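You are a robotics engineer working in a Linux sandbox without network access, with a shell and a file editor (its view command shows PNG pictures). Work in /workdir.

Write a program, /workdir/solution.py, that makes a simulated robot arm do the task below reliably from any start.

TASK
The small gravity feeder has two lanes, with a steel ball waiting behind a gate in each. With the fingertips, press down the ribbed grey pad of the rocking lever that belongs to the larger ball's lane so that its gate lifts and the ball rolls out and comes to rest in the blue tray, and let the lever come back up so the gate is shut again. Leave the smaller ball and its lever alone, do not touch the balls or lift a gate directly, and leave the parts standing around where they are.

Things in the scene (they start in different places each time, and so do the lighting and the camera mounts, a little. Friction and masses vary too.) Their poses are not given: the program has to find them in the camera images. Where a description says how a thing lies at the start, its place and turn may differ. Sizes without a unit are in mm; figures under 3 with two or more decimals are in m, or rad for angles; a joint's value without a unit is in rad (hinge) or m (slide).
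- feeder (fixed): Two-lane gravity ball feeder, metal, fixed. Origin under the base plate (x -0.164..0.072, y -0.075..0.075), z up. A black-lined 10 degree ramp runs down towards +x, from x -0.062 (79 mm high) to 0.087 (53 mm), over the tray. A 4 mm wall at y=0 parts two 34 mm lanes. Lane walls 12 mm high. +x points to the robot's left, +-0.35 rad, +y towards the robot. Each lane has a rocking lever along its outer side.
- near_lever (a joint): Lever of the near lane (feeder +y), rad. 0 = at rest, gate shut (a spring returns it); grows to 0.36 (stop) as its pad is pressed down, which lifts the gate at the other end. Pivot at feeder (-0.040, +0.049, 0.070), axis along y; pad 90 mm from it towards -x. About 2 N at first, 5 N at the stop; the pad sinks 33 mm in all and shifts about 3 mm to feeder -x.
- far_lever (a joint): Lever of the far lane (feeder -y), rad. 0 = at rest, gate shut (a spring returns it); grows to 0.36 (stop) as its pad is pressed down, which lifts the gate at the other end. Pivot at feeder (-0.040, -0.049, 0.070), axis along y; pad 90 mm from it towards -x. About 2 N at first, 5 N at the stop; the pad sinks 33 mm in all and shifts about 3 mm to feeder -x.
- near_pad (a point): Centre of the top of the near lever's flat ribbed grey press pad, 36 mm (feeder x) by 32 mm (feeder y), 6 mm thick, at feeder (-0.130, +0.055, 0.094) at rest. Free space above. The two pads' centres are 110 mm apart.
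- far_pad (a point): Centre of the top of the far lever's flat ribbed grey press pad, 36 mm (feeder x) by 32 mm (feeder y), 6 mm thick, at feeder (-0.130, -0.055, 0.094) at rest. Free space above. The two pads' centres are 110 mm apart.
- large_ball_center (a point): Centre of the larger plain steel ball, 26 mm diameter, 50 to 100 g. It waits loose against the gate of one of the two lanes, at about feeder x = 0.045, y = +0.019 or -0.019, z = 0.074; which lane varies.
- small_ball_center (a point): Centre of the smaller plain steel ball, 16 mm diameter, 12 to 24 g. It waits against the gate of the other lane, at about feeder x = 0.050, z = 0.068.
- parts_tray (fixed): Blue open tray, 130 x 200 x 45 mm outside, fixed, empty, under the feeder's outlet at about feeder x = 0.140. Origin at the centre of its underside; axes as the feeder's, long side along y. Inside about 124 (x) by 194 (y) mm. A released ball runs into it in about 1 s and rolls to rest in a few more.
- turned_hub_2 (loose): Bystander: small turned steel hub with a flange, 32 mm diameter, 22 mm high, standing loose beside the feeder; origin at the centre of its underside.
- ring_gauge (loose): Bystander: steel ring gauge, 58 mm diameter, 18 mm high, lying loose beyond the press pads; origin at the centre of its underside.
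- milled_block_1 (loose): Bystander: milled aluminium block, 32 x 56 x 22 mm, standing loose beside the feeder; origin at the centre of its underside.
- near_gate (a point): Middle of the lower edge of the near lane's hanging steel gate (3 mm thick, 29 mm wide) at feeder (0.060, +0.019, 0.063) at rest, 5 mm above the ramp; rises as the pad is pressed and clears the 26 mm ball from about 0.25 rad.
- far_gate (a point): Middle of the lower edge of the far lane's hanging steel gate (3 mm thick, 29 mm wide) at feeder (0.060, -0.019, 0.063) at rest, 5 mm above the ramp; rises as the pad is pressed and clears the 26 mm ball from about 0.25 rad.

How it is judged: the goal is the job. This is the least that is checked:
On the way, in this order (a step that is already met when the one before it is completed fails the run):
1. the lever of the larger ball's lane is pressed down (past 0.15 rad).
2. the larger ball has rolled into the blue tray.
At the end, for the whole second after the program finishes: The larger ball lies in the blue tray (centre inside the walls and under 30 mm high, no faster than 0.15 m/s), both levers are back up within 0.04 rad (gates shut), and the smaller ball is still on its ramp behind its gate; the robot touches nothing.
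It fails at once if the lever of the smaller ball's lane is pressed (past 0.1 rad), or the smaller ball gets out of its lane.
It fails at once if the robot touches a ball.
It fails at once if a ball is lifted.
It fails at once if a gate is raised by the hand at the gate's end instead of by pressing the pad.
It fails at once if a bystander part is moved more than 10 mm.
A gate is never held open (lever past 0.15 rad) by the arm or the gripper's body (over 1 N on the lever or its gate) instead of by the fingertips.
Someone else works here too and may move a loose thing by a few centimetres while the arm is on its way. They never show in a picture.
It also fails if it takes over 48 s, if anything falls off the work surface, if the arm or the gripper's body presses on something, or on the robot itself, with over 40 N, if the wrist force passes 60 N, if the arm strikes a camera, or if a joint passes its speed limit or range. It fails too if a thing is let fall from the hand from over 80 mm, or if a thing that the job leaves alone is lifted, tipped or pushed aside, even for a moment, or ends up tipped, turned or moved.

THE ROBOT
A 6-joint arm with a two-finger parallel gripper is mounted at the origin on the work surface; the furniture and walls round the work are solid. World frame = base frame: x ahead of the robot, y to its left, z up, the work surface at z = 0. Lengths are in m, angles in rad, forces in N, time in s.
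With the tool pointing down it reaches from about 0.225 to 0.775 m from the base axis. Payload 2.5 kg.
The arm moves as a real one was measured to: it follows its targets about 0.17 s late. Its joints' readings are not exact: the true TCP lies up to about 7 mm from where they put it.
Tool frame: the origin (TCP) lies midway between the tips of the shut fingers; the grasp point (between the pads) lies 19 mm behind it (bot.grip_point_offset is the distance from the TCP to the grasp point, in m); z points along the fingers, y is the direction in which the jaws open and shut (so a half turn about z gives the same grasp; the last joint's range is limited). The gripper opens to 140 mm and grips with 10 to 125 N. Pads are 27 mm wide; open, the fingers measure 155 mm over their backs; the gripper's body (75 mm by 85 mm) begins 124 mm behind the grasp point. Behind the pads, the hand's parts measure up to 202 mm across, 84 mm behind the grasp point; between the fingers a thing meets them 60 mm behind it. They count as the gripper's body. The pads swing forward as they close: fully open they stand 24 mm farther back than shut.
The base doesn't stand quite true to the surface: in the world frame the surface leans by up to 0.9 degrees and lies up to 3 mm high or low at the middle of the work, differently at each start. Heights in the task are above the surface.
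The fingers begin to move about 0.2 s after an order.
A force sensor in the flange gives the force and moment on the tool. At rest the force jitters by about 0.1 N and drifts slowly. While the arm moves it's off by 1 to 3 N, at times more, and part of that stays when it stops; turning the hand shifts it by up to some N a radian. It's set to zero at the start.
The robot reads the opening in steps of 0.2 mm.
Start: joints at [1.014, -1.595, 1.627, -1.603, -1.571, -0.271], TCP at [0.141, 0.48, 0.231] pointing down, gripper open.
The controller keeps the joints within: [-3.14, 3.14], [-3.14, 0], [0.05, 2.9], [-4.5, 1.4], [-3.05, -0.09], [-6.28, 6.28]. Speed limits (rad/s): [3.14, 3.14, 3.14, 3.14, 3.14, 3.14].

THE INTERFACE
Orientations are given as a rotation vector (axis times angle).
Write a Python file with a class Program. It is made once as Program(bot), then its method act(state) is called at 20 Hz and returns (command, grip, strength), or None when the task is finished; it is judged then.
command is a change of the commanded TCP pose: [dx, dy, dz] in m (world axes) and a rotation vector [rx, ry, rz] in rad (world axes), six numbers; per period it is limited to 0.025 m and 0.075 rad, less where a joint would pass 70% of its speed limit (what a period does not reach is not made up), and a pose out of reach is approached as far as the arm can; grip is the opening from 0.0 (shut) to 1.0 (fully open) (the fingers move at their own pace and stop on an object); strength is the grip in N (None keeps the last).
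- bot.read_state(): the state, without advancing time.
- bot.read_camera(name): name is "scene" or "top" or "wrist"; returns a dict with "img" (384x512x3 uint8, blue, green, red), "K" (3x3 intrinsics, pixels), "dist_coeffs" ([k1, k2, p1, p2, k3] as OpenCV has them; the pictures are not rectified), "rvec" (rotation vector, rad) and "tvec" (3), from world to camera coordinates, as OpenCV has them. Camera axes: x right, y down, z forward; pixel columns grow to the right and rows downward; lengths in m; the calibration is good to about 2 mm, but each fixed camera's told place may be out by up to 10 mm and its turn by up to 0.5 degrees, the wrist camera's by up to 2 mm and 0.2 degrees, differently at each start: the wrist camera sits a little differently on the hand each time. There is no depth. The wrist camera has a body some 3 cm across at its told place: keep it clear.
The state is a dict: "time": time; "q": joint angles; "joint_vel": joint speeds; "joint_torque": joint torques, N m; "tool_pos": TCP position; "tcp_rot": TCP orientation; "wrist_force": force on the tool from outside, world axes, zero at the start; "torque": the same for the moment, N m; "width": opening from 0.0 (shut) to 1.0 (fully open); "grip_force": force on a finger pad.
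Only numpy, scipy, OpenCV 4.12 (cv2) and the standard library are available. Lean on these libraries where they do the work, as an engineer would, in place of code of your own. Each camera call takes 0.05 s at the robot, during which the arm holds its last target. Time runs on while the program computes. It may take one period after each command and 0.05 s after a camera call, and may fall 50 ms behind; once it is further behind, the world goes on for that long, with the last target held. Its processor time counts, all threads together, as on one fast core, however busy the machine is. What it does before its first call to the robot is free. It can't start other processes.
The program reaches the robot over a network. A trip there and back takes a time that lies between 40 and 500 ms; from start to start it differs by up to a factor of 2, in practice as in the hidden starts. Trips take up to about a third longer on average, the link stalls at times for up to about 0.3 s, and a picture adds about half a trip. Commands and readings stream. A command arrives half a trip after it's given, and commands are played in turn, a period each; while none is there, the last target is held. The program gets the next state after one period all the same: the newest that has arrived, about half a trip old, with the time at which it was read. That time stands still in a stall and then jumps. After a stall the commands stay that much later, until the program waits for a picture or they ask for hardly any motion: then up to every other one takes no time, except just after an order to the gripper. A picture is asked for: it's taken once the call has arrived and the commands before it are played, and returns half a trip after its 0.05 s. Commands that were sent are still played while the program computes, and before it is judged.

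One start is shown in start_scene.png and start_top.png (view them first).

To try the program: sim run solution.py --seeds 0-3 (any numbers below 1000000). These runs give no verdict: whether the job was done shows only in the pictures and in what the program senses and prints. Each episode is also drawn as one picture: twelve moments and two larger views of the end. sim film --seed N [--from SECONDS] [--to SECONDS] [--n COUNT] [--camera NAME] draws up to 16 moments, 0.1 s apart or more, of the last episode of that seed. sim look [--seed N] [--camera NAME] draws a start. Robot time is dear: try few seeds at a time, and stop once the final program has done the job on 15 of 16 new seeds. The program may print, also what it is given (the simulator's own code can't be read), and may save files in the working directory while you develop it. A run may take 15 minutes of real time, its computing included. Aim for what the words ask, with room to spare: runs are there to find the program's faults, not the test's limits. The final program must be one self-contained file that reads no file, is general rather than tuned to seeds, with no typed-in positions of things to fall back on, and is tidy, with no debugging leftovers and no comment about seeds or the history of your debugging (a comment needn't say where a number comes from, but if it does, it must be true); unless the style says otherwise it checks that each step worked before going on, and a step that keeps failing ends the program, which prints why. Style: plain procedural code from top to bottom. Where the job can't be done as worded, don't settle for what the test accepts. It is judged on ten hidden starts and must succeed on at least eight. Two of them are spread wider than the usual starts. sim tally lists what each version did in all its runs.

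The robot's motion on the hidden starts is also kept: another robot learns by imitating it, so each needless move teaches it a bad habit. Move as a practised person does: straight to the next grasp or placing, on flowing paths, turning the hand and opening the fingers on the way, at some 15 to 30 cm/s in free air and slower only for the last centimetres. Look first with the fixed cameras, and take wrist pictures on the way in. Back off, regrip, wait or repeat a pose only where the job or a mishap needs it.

View /workdir/start_scene.png

View /workdir/start_top.png

```bash
cd /workdir; ls -la; sim --help; sim run --help; sim look --help; sim film --help; python3 -c "import cv2,scipy,numpy;print(cv2.__version__,scipy.__version__,numpy.__version__)"; nproc
```

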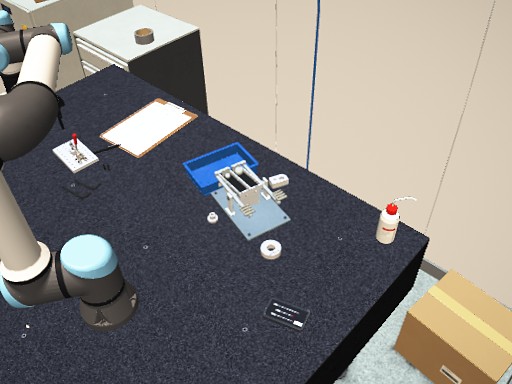

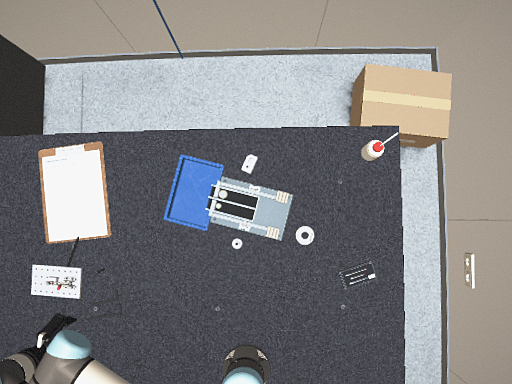

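```text
total 652
drwxr-xr-x  3 agent agent   4096 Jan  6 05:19 .
drwxr-xr-x 23 root  root    4096 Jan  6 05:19 ..
drwxr-xr-x  2 agent agent   4096 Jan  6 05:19 pics
-rw-r--r--  1 agent agent 284793 Jan  1  1970 start_scene.png
-rw-r--r--  1 agent agent 365645 Jan  1  1970 start_top.png
usage: sim [-h] {run,look,film,tally} ...

positional arguments:
  {run,look,film,tally}

options:
  -h, --help            show this help message and exit
usage: sim run [-h] [--seeds SEEDS] [--film] program

positional arguments:
  program

options:
  -h, --help     show this help message and exit
  --seeds SEEDS
  --film
usage: sim look [-h] [--seed SEED] [--camera CAMERA]

options:
  -h, --help       show this help message and exit
  --seed SEED
  --camera CAMERA
usage: sim film [-h] [--seed SEED] [--from START] [--to STOP] [--n N]
                [--camera CAMERA]

options:
  -h, --help       show this help message and exit
  --seed SEED
  --from START
  --to STOP
  --n N
  --camera CAMERA
4.12.0 1.16.1 2.3.5
4
```

```bash
cd /workdir; mkdir -p dev; cat > dev/probe.py <<'E'
import numpy as np, pickle, time, os
class Program:
    def __init__(s,bot):
        s.bot=bot
    def act(s,st):
        b=s.bot
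        d={n:b.read_camera(n) for n in("top","scene","wrist")}
        d['st']=st
        print(st, b.grip_point_offset, b.read_state()['time'])
        for n in("top","scene","wrist"): print(n,{k:v for k,v in d[n].items() if k!='img'})
        pickle.dump(d,open('/workdir/dev/p_%d.pkl'%(time.time()*1000),'wb'))
        return None
E
sim run dev/probe.py --seeds 0-2; ls dev pics; sim look --seed 3 --camera top
```

```text
seed 0: ran (2.22 s)
  peaks (forces smoothed over 0.04 s; joint_speed as a share of its limit): {'wrist_N': 0.02, 'joint_speed': 0.0}
  printed:
    {'time': 0.0, 'q': array([ 1.013688, -1.5945  ,  1.627212, -1.6035  , -1.5708  , -0.27132 ]), 'joint_vel': array([ 9.79380018e-04, -5.48481378e-04, -1.62898680e-03, -1.10700282e-03,
           -1.33296169e-03,  1.01138309e-05]), 'joint_torque': array([ 1.69298375e-02, -2.30346901e+01, -2.36578022e+01, -2.62573916e+00,
           -9.18369367e-03,  8.63134674e-03]), 'tool_pos': array([0.14096226, 0.47972281, 0.23119296]), 'tcp_rot': array([ 2.51514722e+00,  1.88244479e+00, -1.00960944e-05]), 'wrist_force': array([0., 0., 0.]), 'torque': array([-5.09248747e-05, -7.16529256e-04,  4.33435999e-04]), 'grip_force': 0.0, 'width': 1.0003499999999999} 0.0188 0.8333
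    top {'K': array([[443.60938191,   0.        , 258.7458277 ],
           [  0.        , 443.60938191, 195.05511389],
           [  0.        ,   0.        ,   1.        ]]), 'dist_coeffs': array([-0.1138596,  0.       ,  0.       ,  0.       ,  0.       ]), 'rvec': array([ 2.19370629, -2.19441663,  0.04381076]), 'tvec': array([-0.04106916,  0.54786498,  1.37718439])}
    scene {'K': array([[482.32540253,   0.        , 259.01147273],
           [  0.        , 482.32540253, 190.92374084],
           [  0.        ,   0.        ,   1.        ]]), 'dist_coeffs': array([-0.12078314,  0.        ,  0.        ,  0.        ,  0.        ]), 'rvec': array([ 2.14031761, -0.94059938,  0.37127429]), 'tvec': array([-0.40355928,  0.2928446 ,  1.23343813])}
    wrist {'K': array([[389.11387244,   0.        , 255.59243946],
           [  0.        , 389.11387244, 192.17377874],
           [  0.        ,   0.        ,   1.        ]]), 'dist_coeffs': array([-0.01697754,  0.        ,  0.        ,  0.        ,  0.        ]), 'rvec': array([-2.86070289,  0.41093521,  0.05164803]), 'tvec': array([0.01481399, 0.45187288, 0.58881305])}
seed 1: ran (2.13 s)
  peaks (forces smoothed over 0.04 s; joint_speed as a share of its limit): {'wrist_N': 0.02, 'joint_speed': 0.0}
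  printed:
    {'time': 0.0, 'q': array([ 1.0137  , -1.5945  ,  1.6272  , -1.603512, -1.5708  , -0.271296]), 'joint_vel': array([-0.00012508,  0.0004643 , -0.00089999, -0.00064762,  0.00243123,
            0.00140129]), 'joint_torque': array([-3.36288185e-01, -2.24523848e+01, -2.36859304e+01, -2.65000383e+00,
            4.33489153e-03,  2.01824780e-02]), 'tool_pos': array([0.14096095, 0.47973163, 0.23120006]), 'tcp_rot': array([-2.51516186e+00, -1.88243220e+00, -2.50355501e-05]), 'wrist_force': array([0., 0., 0.]), 'torque': array([0.00830498, 0.00553634, 0.00312941]), 'grip_force': 0.0, 'width': 1.0003499999999999} 0.0188 0.75
    top {'K': array([[443.60938191,   0.        , 258.7458277 ],
           [  0.        , 443.60938191, 195.05511389],
           [  0.        ,   0.        ,   1.        ]]), 'dist_coeffs': array([-0.1138596,  0.       ,  0.       ,  0.       ,  0.       ]), 'rvec': array([ 2.19706017, -2.23942125,  0.01711633]), 'tvec': array([-0.04444525,  0.50996017,  1.38550033])}
    scene {'K': array([[482.32540253,   0.        , 259.01147273],
           [  0.        , 482.32540253, 190.92374084],
           [  0.        ,   0.        ,   1.        ]]), 'dist_coeffs': array([-0.12078314,  0.        ,  0.        ,  0.        ,  0.        ]), 'rvec': array([ 2.16041681, -0.91938512,  0.38721515]), 'tvec': array([-0.4177926 ,  0.31097693,  1.21012537])}
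    wrist {'K': array([[389.11387244,   0.        , 255.59243946],
           [  0.        , 389.11387244, 192.17377874],
           [  0.        ,   0.        ,   1.        ]]), 'dist_coeffs': array([-0.01697754,  0.        ,  0.        ,  0.        ,  0.        ]), 'rvec': array([-2.86070309,  0.41093503,  0.05164803]), 'tvec': array([0.0148109 , 0.45187229, 0.5888145 ])}
seed 2: ran (2.18 s)
  peaks (forces smoothed over 0.04 s; joint_speed as a share of its limit): {'wrist_N': 0.02, 'joint_speed': 0.0}
  printed:
    {'time': 0.0, 'q': array([ 1.013712, -1.594488,  1.627212, -1.6035  , -1.570812, -0.271284]), 'joint_vel': array([-0.00049294, -0.00076801,  0.0001085 ,  0.00139825,  0.00061537,
           -0.00115404]), 'joint_torque': array([ 1.02232004e-01, -2.32222120e+01, -2.36488857e+01, -2.61981787e+00,
           -4.59660618e-03, -1.55912688e-02]), 'tool_pos': array([0.14095469, 0.4797247 , 0.23118718]), 'tcp_rot': array([ 2.51514608e+00,  1.88242039e+00, -2.08237143e-05]), 'wrist_force': array([0., 0., 0.]), 'torque': array([-0.00012749,  0.00120653,  0.00090984]), 'grip_force': 0.0, 'width': 1.0003499999999999} 0.0188 0.8083
    top {'K': array([[443.60938191,   0.        , 258.7458277 ],
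           [  0.        , 443.60938191, 195.05511389],
           [  0.        ,   0.        ,   1.        ]]), 'dist_coeffs': array([-0.1138596,  0.       ,  0.       ,  0.       ,  0.       ]), 'rvec': array([ 2.15538426, -2.22201195,  0.0378594 ]), 'tvec': array([-0.03656704,  0.53457166,  1.39923611])}
    scene {'K': array([[482.32540253,   0.        , 259.01147273],
           [  0.        , 482.32540253, 190.92374084],
           [  0.        ,   0.        ,   1.        ]]), 'dist_coeffs': array([-0.12078314,  0.        ,  0.        ,  0.        ,  0.        ]), 'rvec': array([ 2.15477465, -0.90660273,  0.39580076]), 'tvec': array([-0.41326734,  0.27831047,  1.23269655])}
    wrist {'K': array([[389.11387244,   0.        , 255.59243946],
           [  0.        , 389.11387244, 192.17377874],
           [  0.        ,   0.        ,   1.        ]]), 'dist_coeffs': array([-0.01697754,  0.        ,  0.        ,  0.        ,  0.        ]), 'rvec': array([-2.86070317,  0.41093504,  0.05164803]), 'tvec': array([0.01481018, 0.45187205, 0.58881483])}
3 run
dev:
p_1799212861780.pkl
p_1799212861859.pkl
p_1799212861878.pkl
probe.py

pics:
picture: /workdir/pics/look_1.png
```

```bash
cd /workdir; cat > dev/v.py <<'E'
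import pickle,glob,cv2,numpy as np
from scipy.spatial.transform import Rotation as R
rows=[]
for f in sorted(glob.glob('dev/p_*.pkl')):
    d=pickle.load(open(f,'rb'))
    row=[]
    for n in('top','scene'):
        c=d[n]
        p=cv2.projectPoints(np.array([[.5,0.03,.03]]),c['rvec'],c['tvec'],c['K'],c['dist_coeffs'])[0].ravel().astype(int)
        row.append(cv2.resize(c['img'][p[1]-70:p[1]+70,p[0]-100:p[0]+100],None,fx=4,fy=4,interpolation=cv2.INTER_CUBIC))
    rows.append(np.hstack(row))
    for n in ('top','scene','wrist'):
        c=d[n];Rc=R.from_rotvec(c['rvec']).as_matrix();pos=-Rc.T@c['tvec'];print(n,pos)
    Rt=R.from_rotvec(d['st']['tcp_rot']).as_matrix()
    print(Rt.T@(pos-d['st']['tool_pos']),'\n',Rt.T@Rc.T,'\n',Rt)
cv2.imwrite('dev/a.png',np.vstack(rows)); cv2.imwrite('dev/w.png',d['wrist']['img'])
E
python3 dev/v.py
```

View /workdir/dev/a.png

View /workdir/dev/w.png

```text
top [ 0.4628585  -0.07297362  1.42316639]
scene [-0.22606264 -0.81010874  1.02976061]
wrist [0.15023992 0.56572176 0.4566152 ]
[ 0.08512109 -0.01533399 -0.2254302 ] 
 [[ 5.20290766e-04 -9.68026219e-01 -2.50848498e-01]
 [ 9.99999741e-01  3.79132579e-04  6.11047526e-04]
 [-4.96405188e-04 -2.50848751e-01  9.68026166e-01]] 
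 [[ 2.81925404e-01  9.59436328e-01  2.55636737e-06]
 [ 9.59436327e-01 -2.81925404e-01 -2.55400261e-05]
 [-2.37833240e-05  9.65305390e-06 -1.00000000e+00]]
top [ 0.49411133 -0.0475777   1.39112769]
scene [-0.18657176 -0.78185482  1.04381739]
wrist [0.15023929 0.56572215 0.45661477]
[ 0.0851214  -0.01533919 -0.22541363] 
 [[ 5.20307488e-04 -9.68016689e-01 -2.50885270e-01]
 [ 9.99999740e-01  3.78648665e-04  6.12906152e-04]
 [-4.98306012e-04 -2.50885524e-01  9.68016635e-01]] 
 [[ 2.81925404e-01  9.59436327e-01  1.14045909e-05]
 [ 9.59436327e-01 -2.81925404e-01  1.13612103e-05]
 [ 1.41156018e-05  7.73896500e-06 -1.00000000e+00]]
top [ 0.48237175 -0.05123712  1.40113234]
scene [-0.21711116 -0.81090341  1.03212697]
wrist [0.15023646 0.56572328 0.45661312]
[ 0.08512476 -0.0153464  -0.22542095] 
 [[ 5.08163495e-04 -9.68022453e-01 -2.50863057e-01]
 [ 9.99999743e-01  3.65279431e-04  6.16131669e-04]
 [-5.04794175e-04 -2.50863305e-01  9.68022390e-01]] 
 [[ 2.81913891e-01  9.59439711e-01 -1.28488865e-06]
 [ 9.59439710e-01 -2.81913891e-01 -9.00982853e-06]
 [-9.00661524e-06  1.30722262e-06 -1.00000000e+00]]
```

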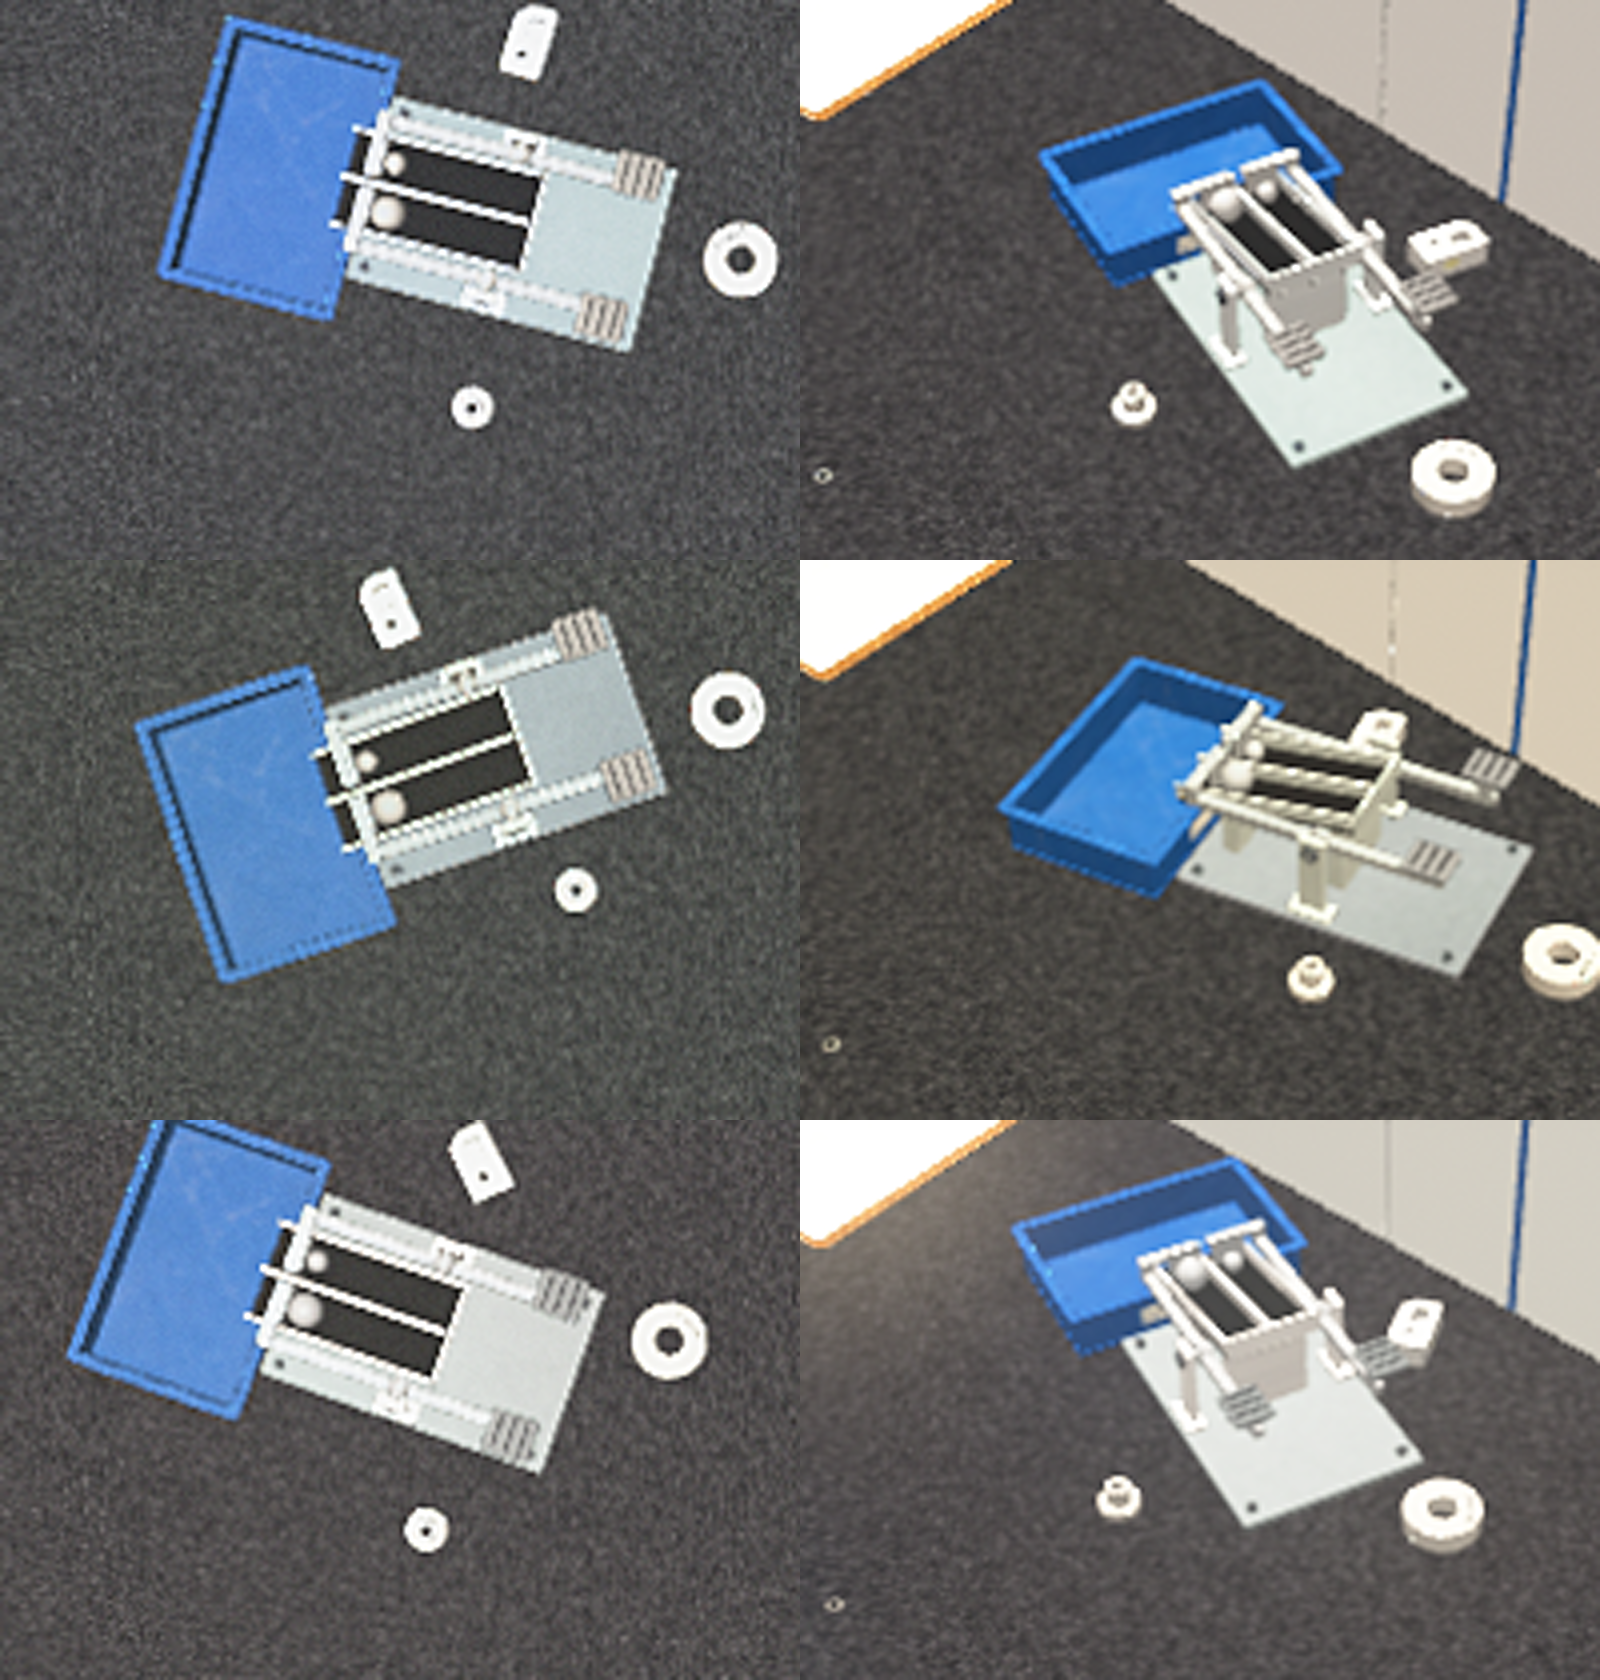

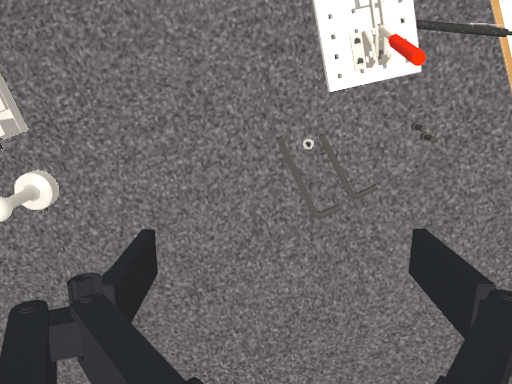

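```bash
cd /workdir; cat > dev/probe2.py <<'E'
import numpy as np, pickle, time, cv2
from scipy.spatial.transform import Rotation as R
def back(c,px,z):
    n=cv2.undistortPoints(np.asarray(px,float).reshape(-1,1,2),c['K'],c['dist_coeffs']).reshape(-1,2)
    Rc=R.from_rotvec(c['rvec']).as_matrix();o=-Rc.T@c['tvec'];d=np.c_[n,np.ones(len(n))]@Rc
    return o+d*((z-o[2])/d[:,2:])
def tray(c):
    h=cv2.cvtColor(c['img'],cv2.COLOR_BGR2HSV)
    m=cv2.inRange(h,(100,120,60),(125,255,255))
    k=max(cv2.findContours(m,cv2.RETR_EXTERNAL,cv2.CHAIN_APPROX_NONE)[0],key=cv2.contourArea)
    (x,y),(w,hh),a=cv2.minAreaRect((back(c,k,.045)[:,:2]*1000).astype(np.float32))
    a=np.radians(a+(90 if w>hh else 0))%np.pi
    print(x,y,w,hh,a)
    return np.array([x,y,0])/1000-.14*np.array([np.cos(a),np.sin(a),0]),a
def script(b):
    st=b.read_state()
    d={'top':b.read_camera('top')}
    o,a=tray(d['top']);F=R.from_euler('z',a)
    p=st['tool_pos'].copy();r=R.from_rotvec(st['tcp_rot']);rg=F*R.from_euler('x',np.pi)
    for i,(g,T) in enumerate([((-.06,.0,.2),2.5),((-.08,.055,.19),.7),((-.11,-.055,.17),1),((-.135,-.055,.13),.7)]):
        g=o+F.apply(g);n=int(T*20);u=np.linspace(0,1,n+1);s=np.diff(u**3*(10-15*u+6*u*u));dr=(rg*r.inv()).as_rotvec()
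        for k in s: st=yield np.r_[(g-p)*k,dr*k],0.,40
        p=g;r=rg
        d['w%d'%i]=b.read_camera('wrist');d['s%d'%i]=b.read_state()
    d['top2']=b.read_camera('top');d['scene2']=b.read_camera('scene');d['w4']=b.read_camera('wrist');d['s4']=b.read_state()
    print(p,d['s4'])
    pickle.dump(d,open('/workdir/dev/q_%d.pkl'%(time.time()*1000),'wb'))
class Program:
    def __init__(s,bot): s.g=script(bot);s.f=True
    def act(s,st):
        try:
            r=s.g.send(None if s.f else st);s.f=False;return r
        except StopIteration: return None
E
sim run dev/probe2.py --seeds 3-5
cat > dev/v2.py <<'E'
import pickle,glob,cv2,numpy as np
rows=[]
for f in sorted(glob.glob('dev/q_*.pkl')):
    d=pickle.load(open(f,'rb'))
    rows.append(np.hstack([d[k]['img'] for k in ('w0','w1','w2')]))
rows.append(np.hstack([d[k]['img'] for k in ('w4','top2','scene2')]))
cv2.imwrite('dev/a.png',np.vstack(rows))
cv2.imwrite('dev/w.png',cv2.resize(d['w0']['img'],None,fx=3,fy=3,interpolation=cv2.INTER_CUBIC))
E
python3 dev/v2.py
```

View /workdir/dev/a.png

View /workdir/dev/w.png

```text
seed 3: ran (8.6 s)
  peaks (forces smoothed over 0.04 s; joint_speed as a share of its limit): {'wrist_N': 1.04, 'joint_speed': 0.54}
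  printed:
    497.90740966796875 -14.178291320800781 213.91891479492188 142.60630798339844 1.6317179260418166
    [ 0.56954846 -0.28531951  0.13      ] {'time': 7.225, 'q': array([-0.648324, -1.31154 ,  1.56492 , -1.82424 , -1.5708  , -2.280024]), 'joint_vel': array([ 0.00028389,  0.00084282,  0.00079716, -0.00078024,  0.00278938,
            0.00099162]), 'joint_torque': array([-2.72806413e-01, -3.51847584e+01, -2.29088430e+01, -2.59944275e+00,
           -2.03688420e-02, -2.04302816e-02]), 'tool_pos': array([ 0.54997449, -0.24853197,  0.13167168]), 'tcp_rot': array([2.15273139e+00, 2.28800168e+00, 4.90672827e-06]), 'wrist_force': array([-0.27344557,  0.64735535,  0.27077063]), 'torque': array([-0.03101077,  0.01677255,  0.00412042]), 'grip_force': 0.0, 'width': 0.0}
seed 4: ran (8.43 s)
  peaks (forces smoothed over 0.04 s; joint_speed as a share of its limit): {'wrist_N': 0.84, 'joint_speed': 0.36}
  printed:
    629.7568359375 172.9908447265625 141.95509338378906 212.04483032226562 1.2683910560650364
    [ 0.60036137 -0.1059104   0.13      ] {'time': 7.0583, 'q': array([-0.396252, -1.296252,  1.549476, -1.824036, -1.570764, -1.664628]), 'joint_vel': array([-0.00109088, -0.00210889, -0.00139965,  0.00038777, -0.00135028,
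           -0.00233586]), 'joint_torque': array([ 8.84771202e-02, -3.52824576e+01, -2.30411192e+01, -2.59501191e+00,
            7.26252677e-03,  2.06896451e-02]), 'tool_pos': array([ 0.600366  , -0.10591517,  0.13001246]), 'tcp_rot': array([-2.5307171e+00, -1.8614659e+00, -5.6209314e-05]), 'wrist_force': array([0.25419011, 0.12057329, 0.67023021]), 'torque': array([-0.03243267, -0.01106841,  0.0102345 ]), 'grip_force': 0.0, 'width': 0.0}
seed 5: ran (8.54 s)
  peaks (forces smoothed over 0.04 s; joint_speed as a share of its limit): {'wrist_N': 0.88, 'joint_speed': 0.42}
  printed:
    587.5963745117188 121.71837615966797 143.7176971435547 213.1021728515625 1.4159554804857821
    [ 0.59952708 -0.1584738   0.13      ] {'time': 7.1667, 'q': array([-0.47268 , -1.280736,  1.528596, -1.818672, -1.570824, -1.888584]), 'joint_vel': array([ 0.00056071, -0.0014282 ,  0.00214708, -0.00049789, -0.00230887,
            0.00046251]), 'joint_torque': array([-4.83791612e-01, -3.60090285e+01, -2.30457470e+01, -2.62968134e+00,
           -2.24654979e-02, -4.01171229e-03]), 'tool_pos': array([ 0.59661995, -0.15458516,  0.13021255]), 'tcp_rot': array([ 2.38663398e+00,  2.04289634e+00, -3.08381240e-05]), 'wrist_force': array([-0.31029294,  0.08946951,  0.51427015]), 'torque': array([-0.0384355,  0.0070074,  0.0026469]), 'grip_force': 0.0, 'width': 0.0}
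seed 3 drawn, picture: /workdir/pics/film_6_3.png
seed 4 drawn, picture: /workdir/pics/film_6_4.png
seed 5 drawn, picture: /workdir/pics/film_6_5.png
3 run
```

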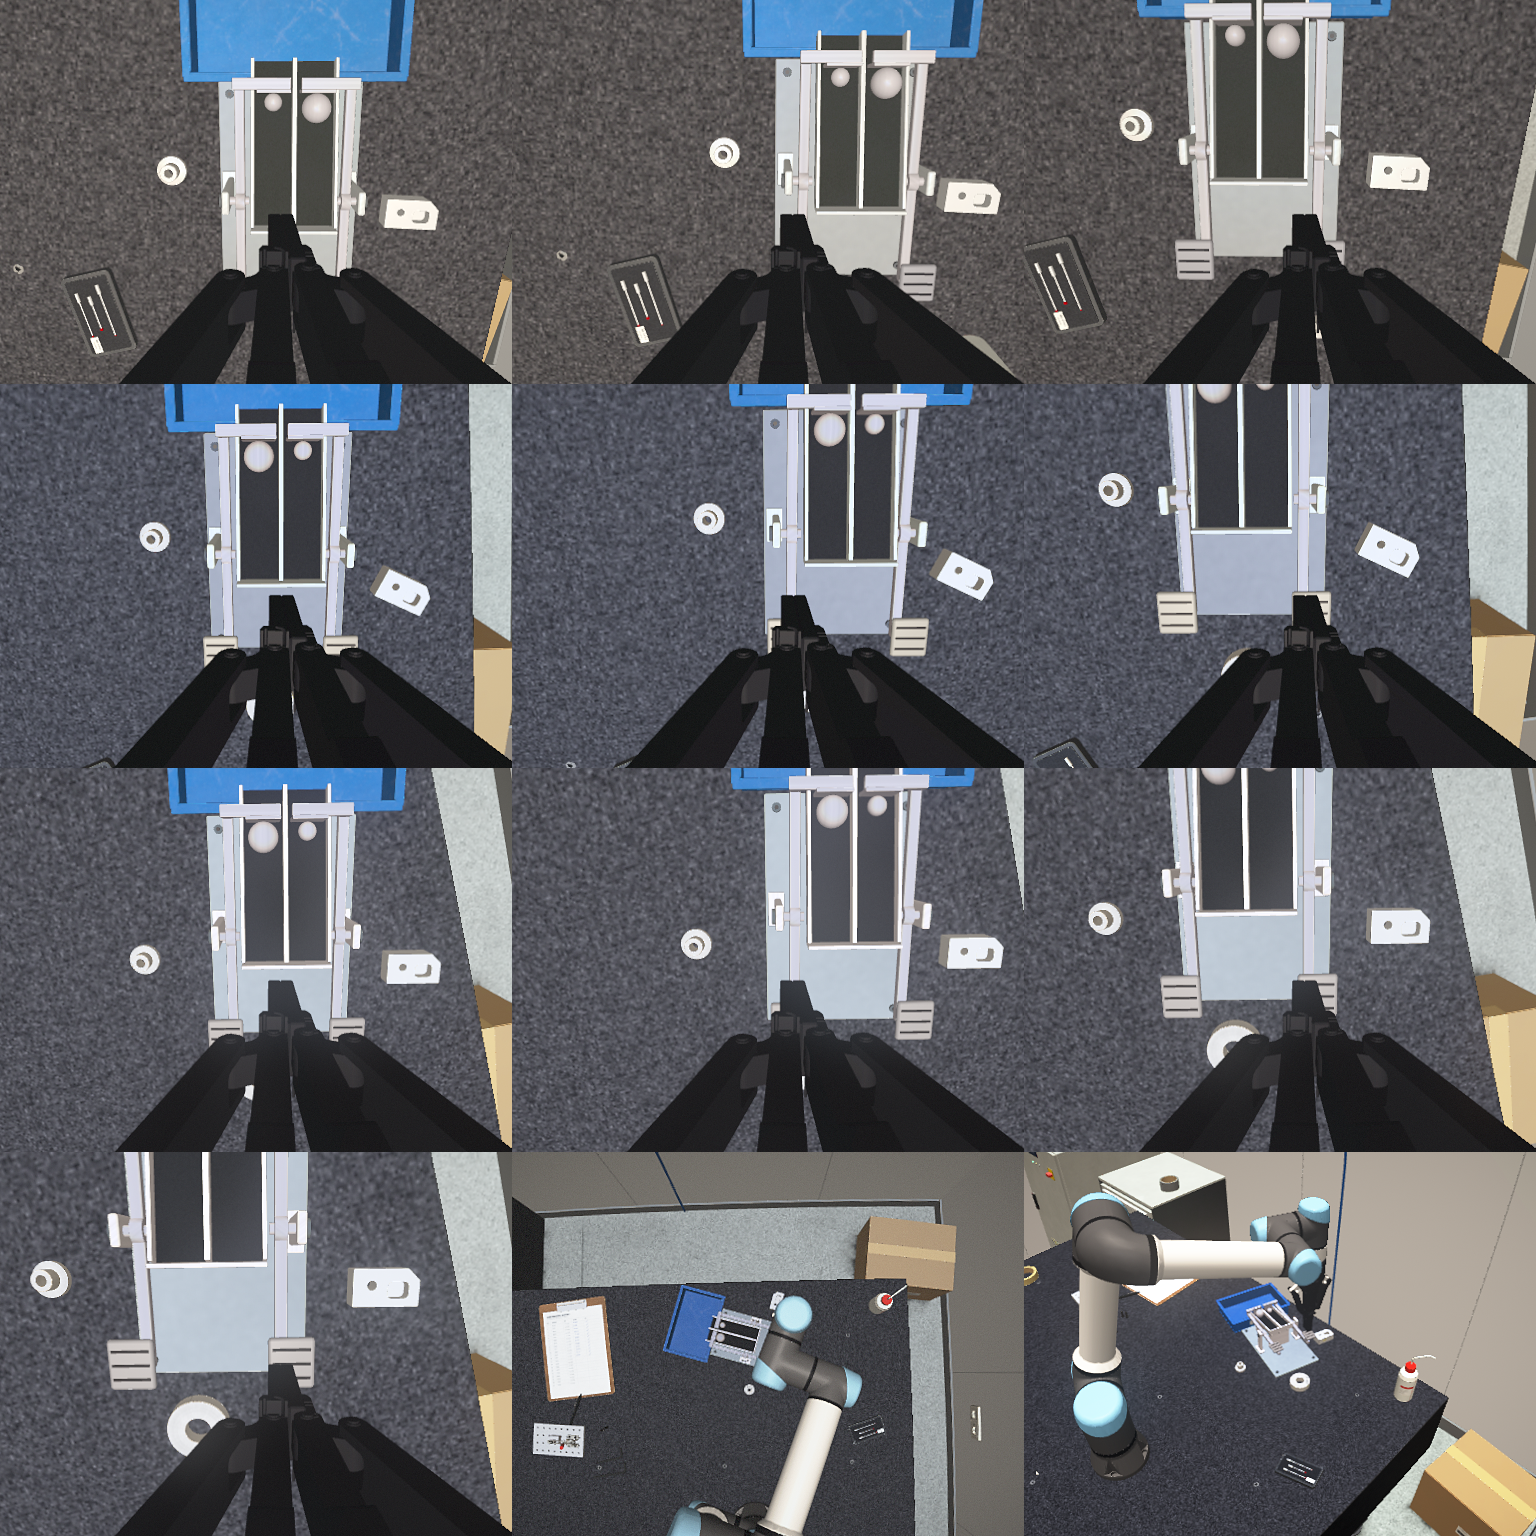

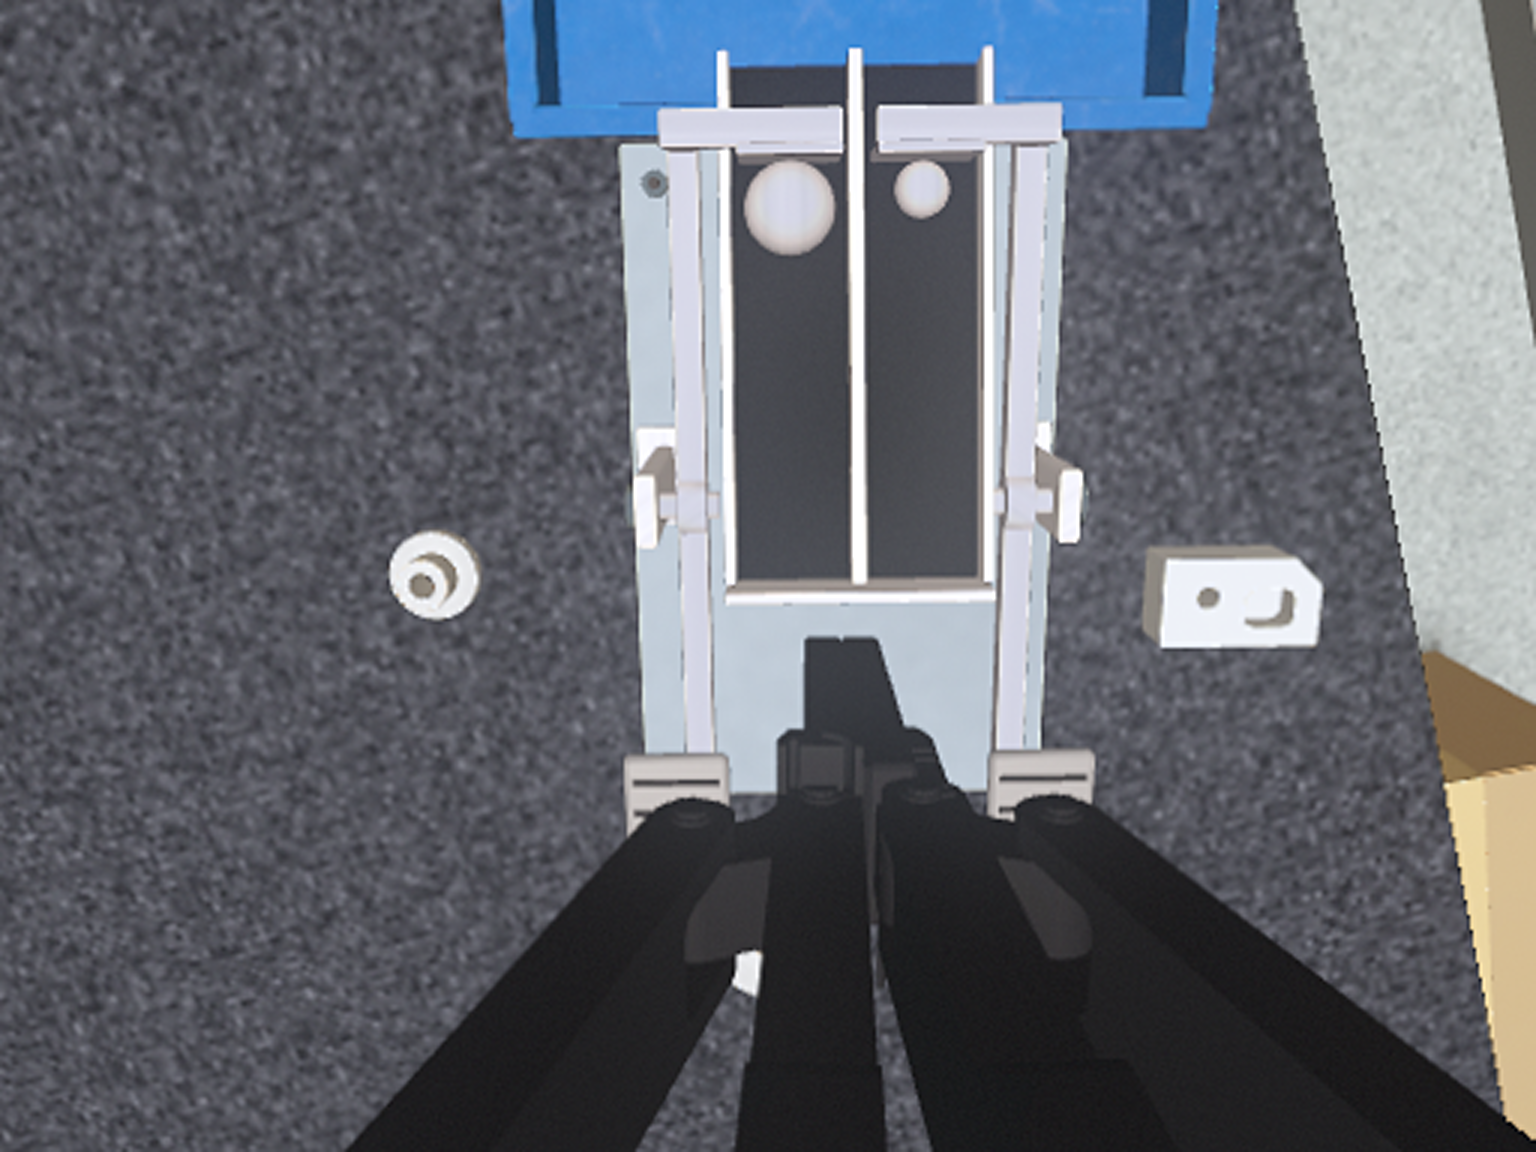

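```bash
cd /workdir; cat > solution.py <<'E'
"""Release the larger ball of a two-lane gravity feeder by pressing its lever's pad.

The top camera finds the feeder and the larger ball's lane, one wrist picture on the way
in places the pad, and the shut fingertips press it. The felt touch sets the stroke's depth.

A feeder pose is [x, y, z, yaw] in the world. A side is +1 (near lane) or -1 (far lane).
"""
import cv2
import numpy as np
from scipy.ndimage import gaussian_filter1d, map_coordinates
from scipy.optimize import least_squares
from scipy.spatial.transform import Rotation

# Dimensions in the feeder's frame, m.
TRAY_X, TRAY_SIZE, TRAY_HEIGHT = 0.140, np.array([0.130, 0.200]), 0.045
RAMP_START, RAMP_TOP, RAMP_SLOPE = -0.062, 0.079, np.tan(np.radians(10))
LANE_INNER, LANE_OUTER, WALL_HEIGHT = 0.002, 0.036, 0.012
PLATE_HALF_WIDTH, PLATE_TOP = 0.075, 0.005
PAD_X, PAD_Y, PAD_Z = -0.130, 0.055, 0.094
PAD_HALF_X, PAD_HALF_Y = 0.018, 0.016
PIVOT_X, PIVOT_Z = -0.040, 0.070
BALL_RADIUS = 0.013


class StepFailed(Exception):
    """A step did not work; the message says why."""


# ---------------------------------------------------------------- geometry

def to_world(pose, points):
    return Rotation.from_euler("z", pose[3]).apply(points) + pose[:3]


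def ramp_height(x):
    return RAMP_TOP - (x - RAMP_START) * RAMP_SLOPE


def project(shot, points):
    """Pixels of world points."""
    local = Rotation.from_rotvec(shot["rvec"]).apply(points) + shot["tvec"]
    pixels, _ = cv2.projectPoints(local, np.zeros(3), np.zeros(3), shot["K"], shot["dist_coeffs"])
    return pixels.reshape(-1, 2)


def back_project(shot, pixels, height):
    """World points at the given height that are seen at the pixels."""
    pixels = np.asarray(pixels, float).reshape(-1, 1, 2)
    flat = cv2.undistortPoints(pixels, shot["K"], shot["dist_coeffs"]).reshape(-1, 2)
    to_base = Rotation.from_rotvec(shot["rvec"]).inv()
    eye = to_base.apply(-shot["tvec"])
    rays = to_base.apply(np.c_[flat, np.ones(len(flat))])
    return eye + rays * (height - eye[2]) / rays[:, 2:]


def grey_at(shot, pixels):
    """Grey levels at the pixels; NaN outside the picture."""
    grey = cv2.cvtColor(shot["img"], cv2.COLOR_BGR2GRAY).astype(np.float32)
    return map_coordinates(grey, [pixels[..., 1], pixels[..., 0]], order=1, cval=np.nan)


def plan_view(shot, pose, xs, ys, height):
    """Grey levels on a grid in the feeder's frame (rows along x), at height(x)."""
    x, y = (grid.ravel() for grid in np.meshgrid(xs, ys, indexing="ij"))
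    pixels = project(shot, to_world(pose, np.c_[x, y, height(x)]))
    return grey_at(shot, pixels).reshape(len(xs), len(ys))


# ---------------------------------------------------------------- perception

def blue_mask(shot):
    return cv2.inRange(cv2.cvtColor(shot["img"], cv2.COLOR_BGR2HSV), (98, 110, 35), (125, 255, 255))


def find_tray(shot):
    """Rough feeder pose from the blue patch that has the tray's size."""
    mask = cv2.morphologyEx(blue_mask(shot), cv2.MORPH_CLOSE, np.ones((3, 3), np.uint8))
    mask = cv2.morphologyEx(mask, cv2.MORPH_OPEN, np.ones((5, 5), np.uint8))
    best, best_misfit = None, 0.05
    for outline in cv2.findContours(mask, cv2.RETR_EXTERNAL, cv2.CHAIN_APPROX_NONE)[0]:
        rim = back_project(shot, outline, TRAY_HEIGHT)[:, :2]
        centre, size, angle = cv2.minAreaRect((rim * 1000).astype(np.float32))
        misfit = np.abs(np.sort(size) / 1000 - TRAY_SIZE).sum()
        if misfit < best_misfit:
            yaw = np.radians(angle + 90 * (size[0] > size[1])) % np.pi
            origin = np.array(centre) / 1000 - TRAY_X * np.array([np.cos(yaw), np.sin(yaw)])
            best, best_misfit = np.r_[origin, 0.0, yaw], misfit
    if best is None:
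        raise StepFailed("the blue tray is not in the picture")
    return best


def match_lanes(shot, pose):
    """Shift the pose to where the two black lanes lie between their bright walls."""
    cell, reach = 0.002, 20
    xs, ys = np.arange(-38, 15) * cell, np.arange(-25, 26) * cell
    in_lane = np.outer(xs > RAMP_START, (abs(ys) > LANE_INNER + cell / 2) & (abs(ys) < LANE_OUTER))
    template = cv2.GaussianBlur(1 - in_lane.astype(np.float32), (0, 0), 0.8)
    view = plan_view(shot, pose, np.arange(-38 - reach, 15 + reach) * cell,
                     np.arange(-25 - reach, 26 + reach) * cell, ramp_height)
    scores = cv2.matchTemplate(np.nan_to_num(view), template, cv2.TM_CCOEFF_NORMED)
    _, score, _, (column, row) = cv2.minMaxLoc(scores)
    if score < 0.5:
        raise StepFailed(f"the feeder's lanes are not in the picture (match {score:.2f})")
    return np.r_[to_world(pose, [(row - reach) * cell, (column - reach) * cell, 0.0]), pose[3]]
E
cat > dev/t1.py <<'E'
import sys;sys.path.insert(0,'.')
from solution import *
import pickle,glob,time
rows=[]
for f in sorted(glob.glob('dev/q_*.pkl')):
    d=pickle.load(open(f,'rb'))
    t=time.process_time();p0=find_tray(d['top']);p=match_lanes(d['top'],p0);print(p0,p,time.process_time()-t)
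    row=[]
    for k in ('w0','w1','w2','w3','w4'):
        q=match_lanes(d[k],p);print('  ',k,q)
        if k in('w1','w2','w4'):
            v=plan_view(d[k],q,np.arange(.1,-.17,-.0004),np.arange(.1,-.1,-.0004),lambda x:x*0+.094)
            v=cv2.cvtColor(np.nan_to_num(v).astype(np.uint8),cv2.COLOR_GRAY2BGR)
            for x in(-.148,-.112,-.062,.06): cv2.line(v,(0,round((.1-x)/.0004)),(499,round((.1-x)/.0004)),(0,0,255))
            for y in(-.071,-.039,0,.039,.071): cv2.line(v,(round((.1-y)/.0004),0),(round((.1-y)/.0004),700),(0,0,255))
            row.append(v)
    rows.append(np.hstack(row))
cv2.imwrite('dev/a.png',np.vstack(rows[1:]))
E
python3 dev/t1.py
```

View /workdir/dev/a.png

```text
[ 0.50580001 -0.15322993  0.          1.62645219] [ 0.50391436 -0.15533809  0.          1.62645219] 0.008901010999999959
   w0 [ 0.5075744  -0.14912487  0.          1.62645219]
   w1 [ 0.50968256 -0.15101052  0.          1.62645219]
   w2 [ 0.5055775  -0.14923613  0.          1.62645219]
   w3 [ 0.5055775  -0.14923613  0.          1.62645219]
   w4 [ 0.5055775  -0.14923613  0.          1.62645219]
[ 0.56611308 -0.01674354  0.          1.41456757] [ 0.56413744 -0.01643235  0.          1.41456757] 0.006314735000000127
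   w0 [ 0.56808872 -0.01705473  0.          1.41456757]
   w1 [ 0.56975318 -0.01934156  0.          1.41456757]
   w2 [ 0.56611308 -0.01674354  0.          1.41456757]
   w3 [ 0.56413744 -0.01643235  0.          1.41456757]
   w4 [ 0.56413744 -0.01643235  0.          1.41456757]
[0.58842687 0.03926457 0.         1.26879932] [0.58711224 0.04176891 0.         1.26879932] 0.010645511999999968
   w0 [0.59678461 0.03247132 0.         1.26879932]
   w1 [0.59737946 0.0343808  0.         1.26879932]
   w2 [0.59356048 0.03557051 0.         1.26879932]
   w3 [0.58999135 0.02411358 0.         1.26879932]
   w4 [0.58880164 0.0202946  0.         1.26879932]
```

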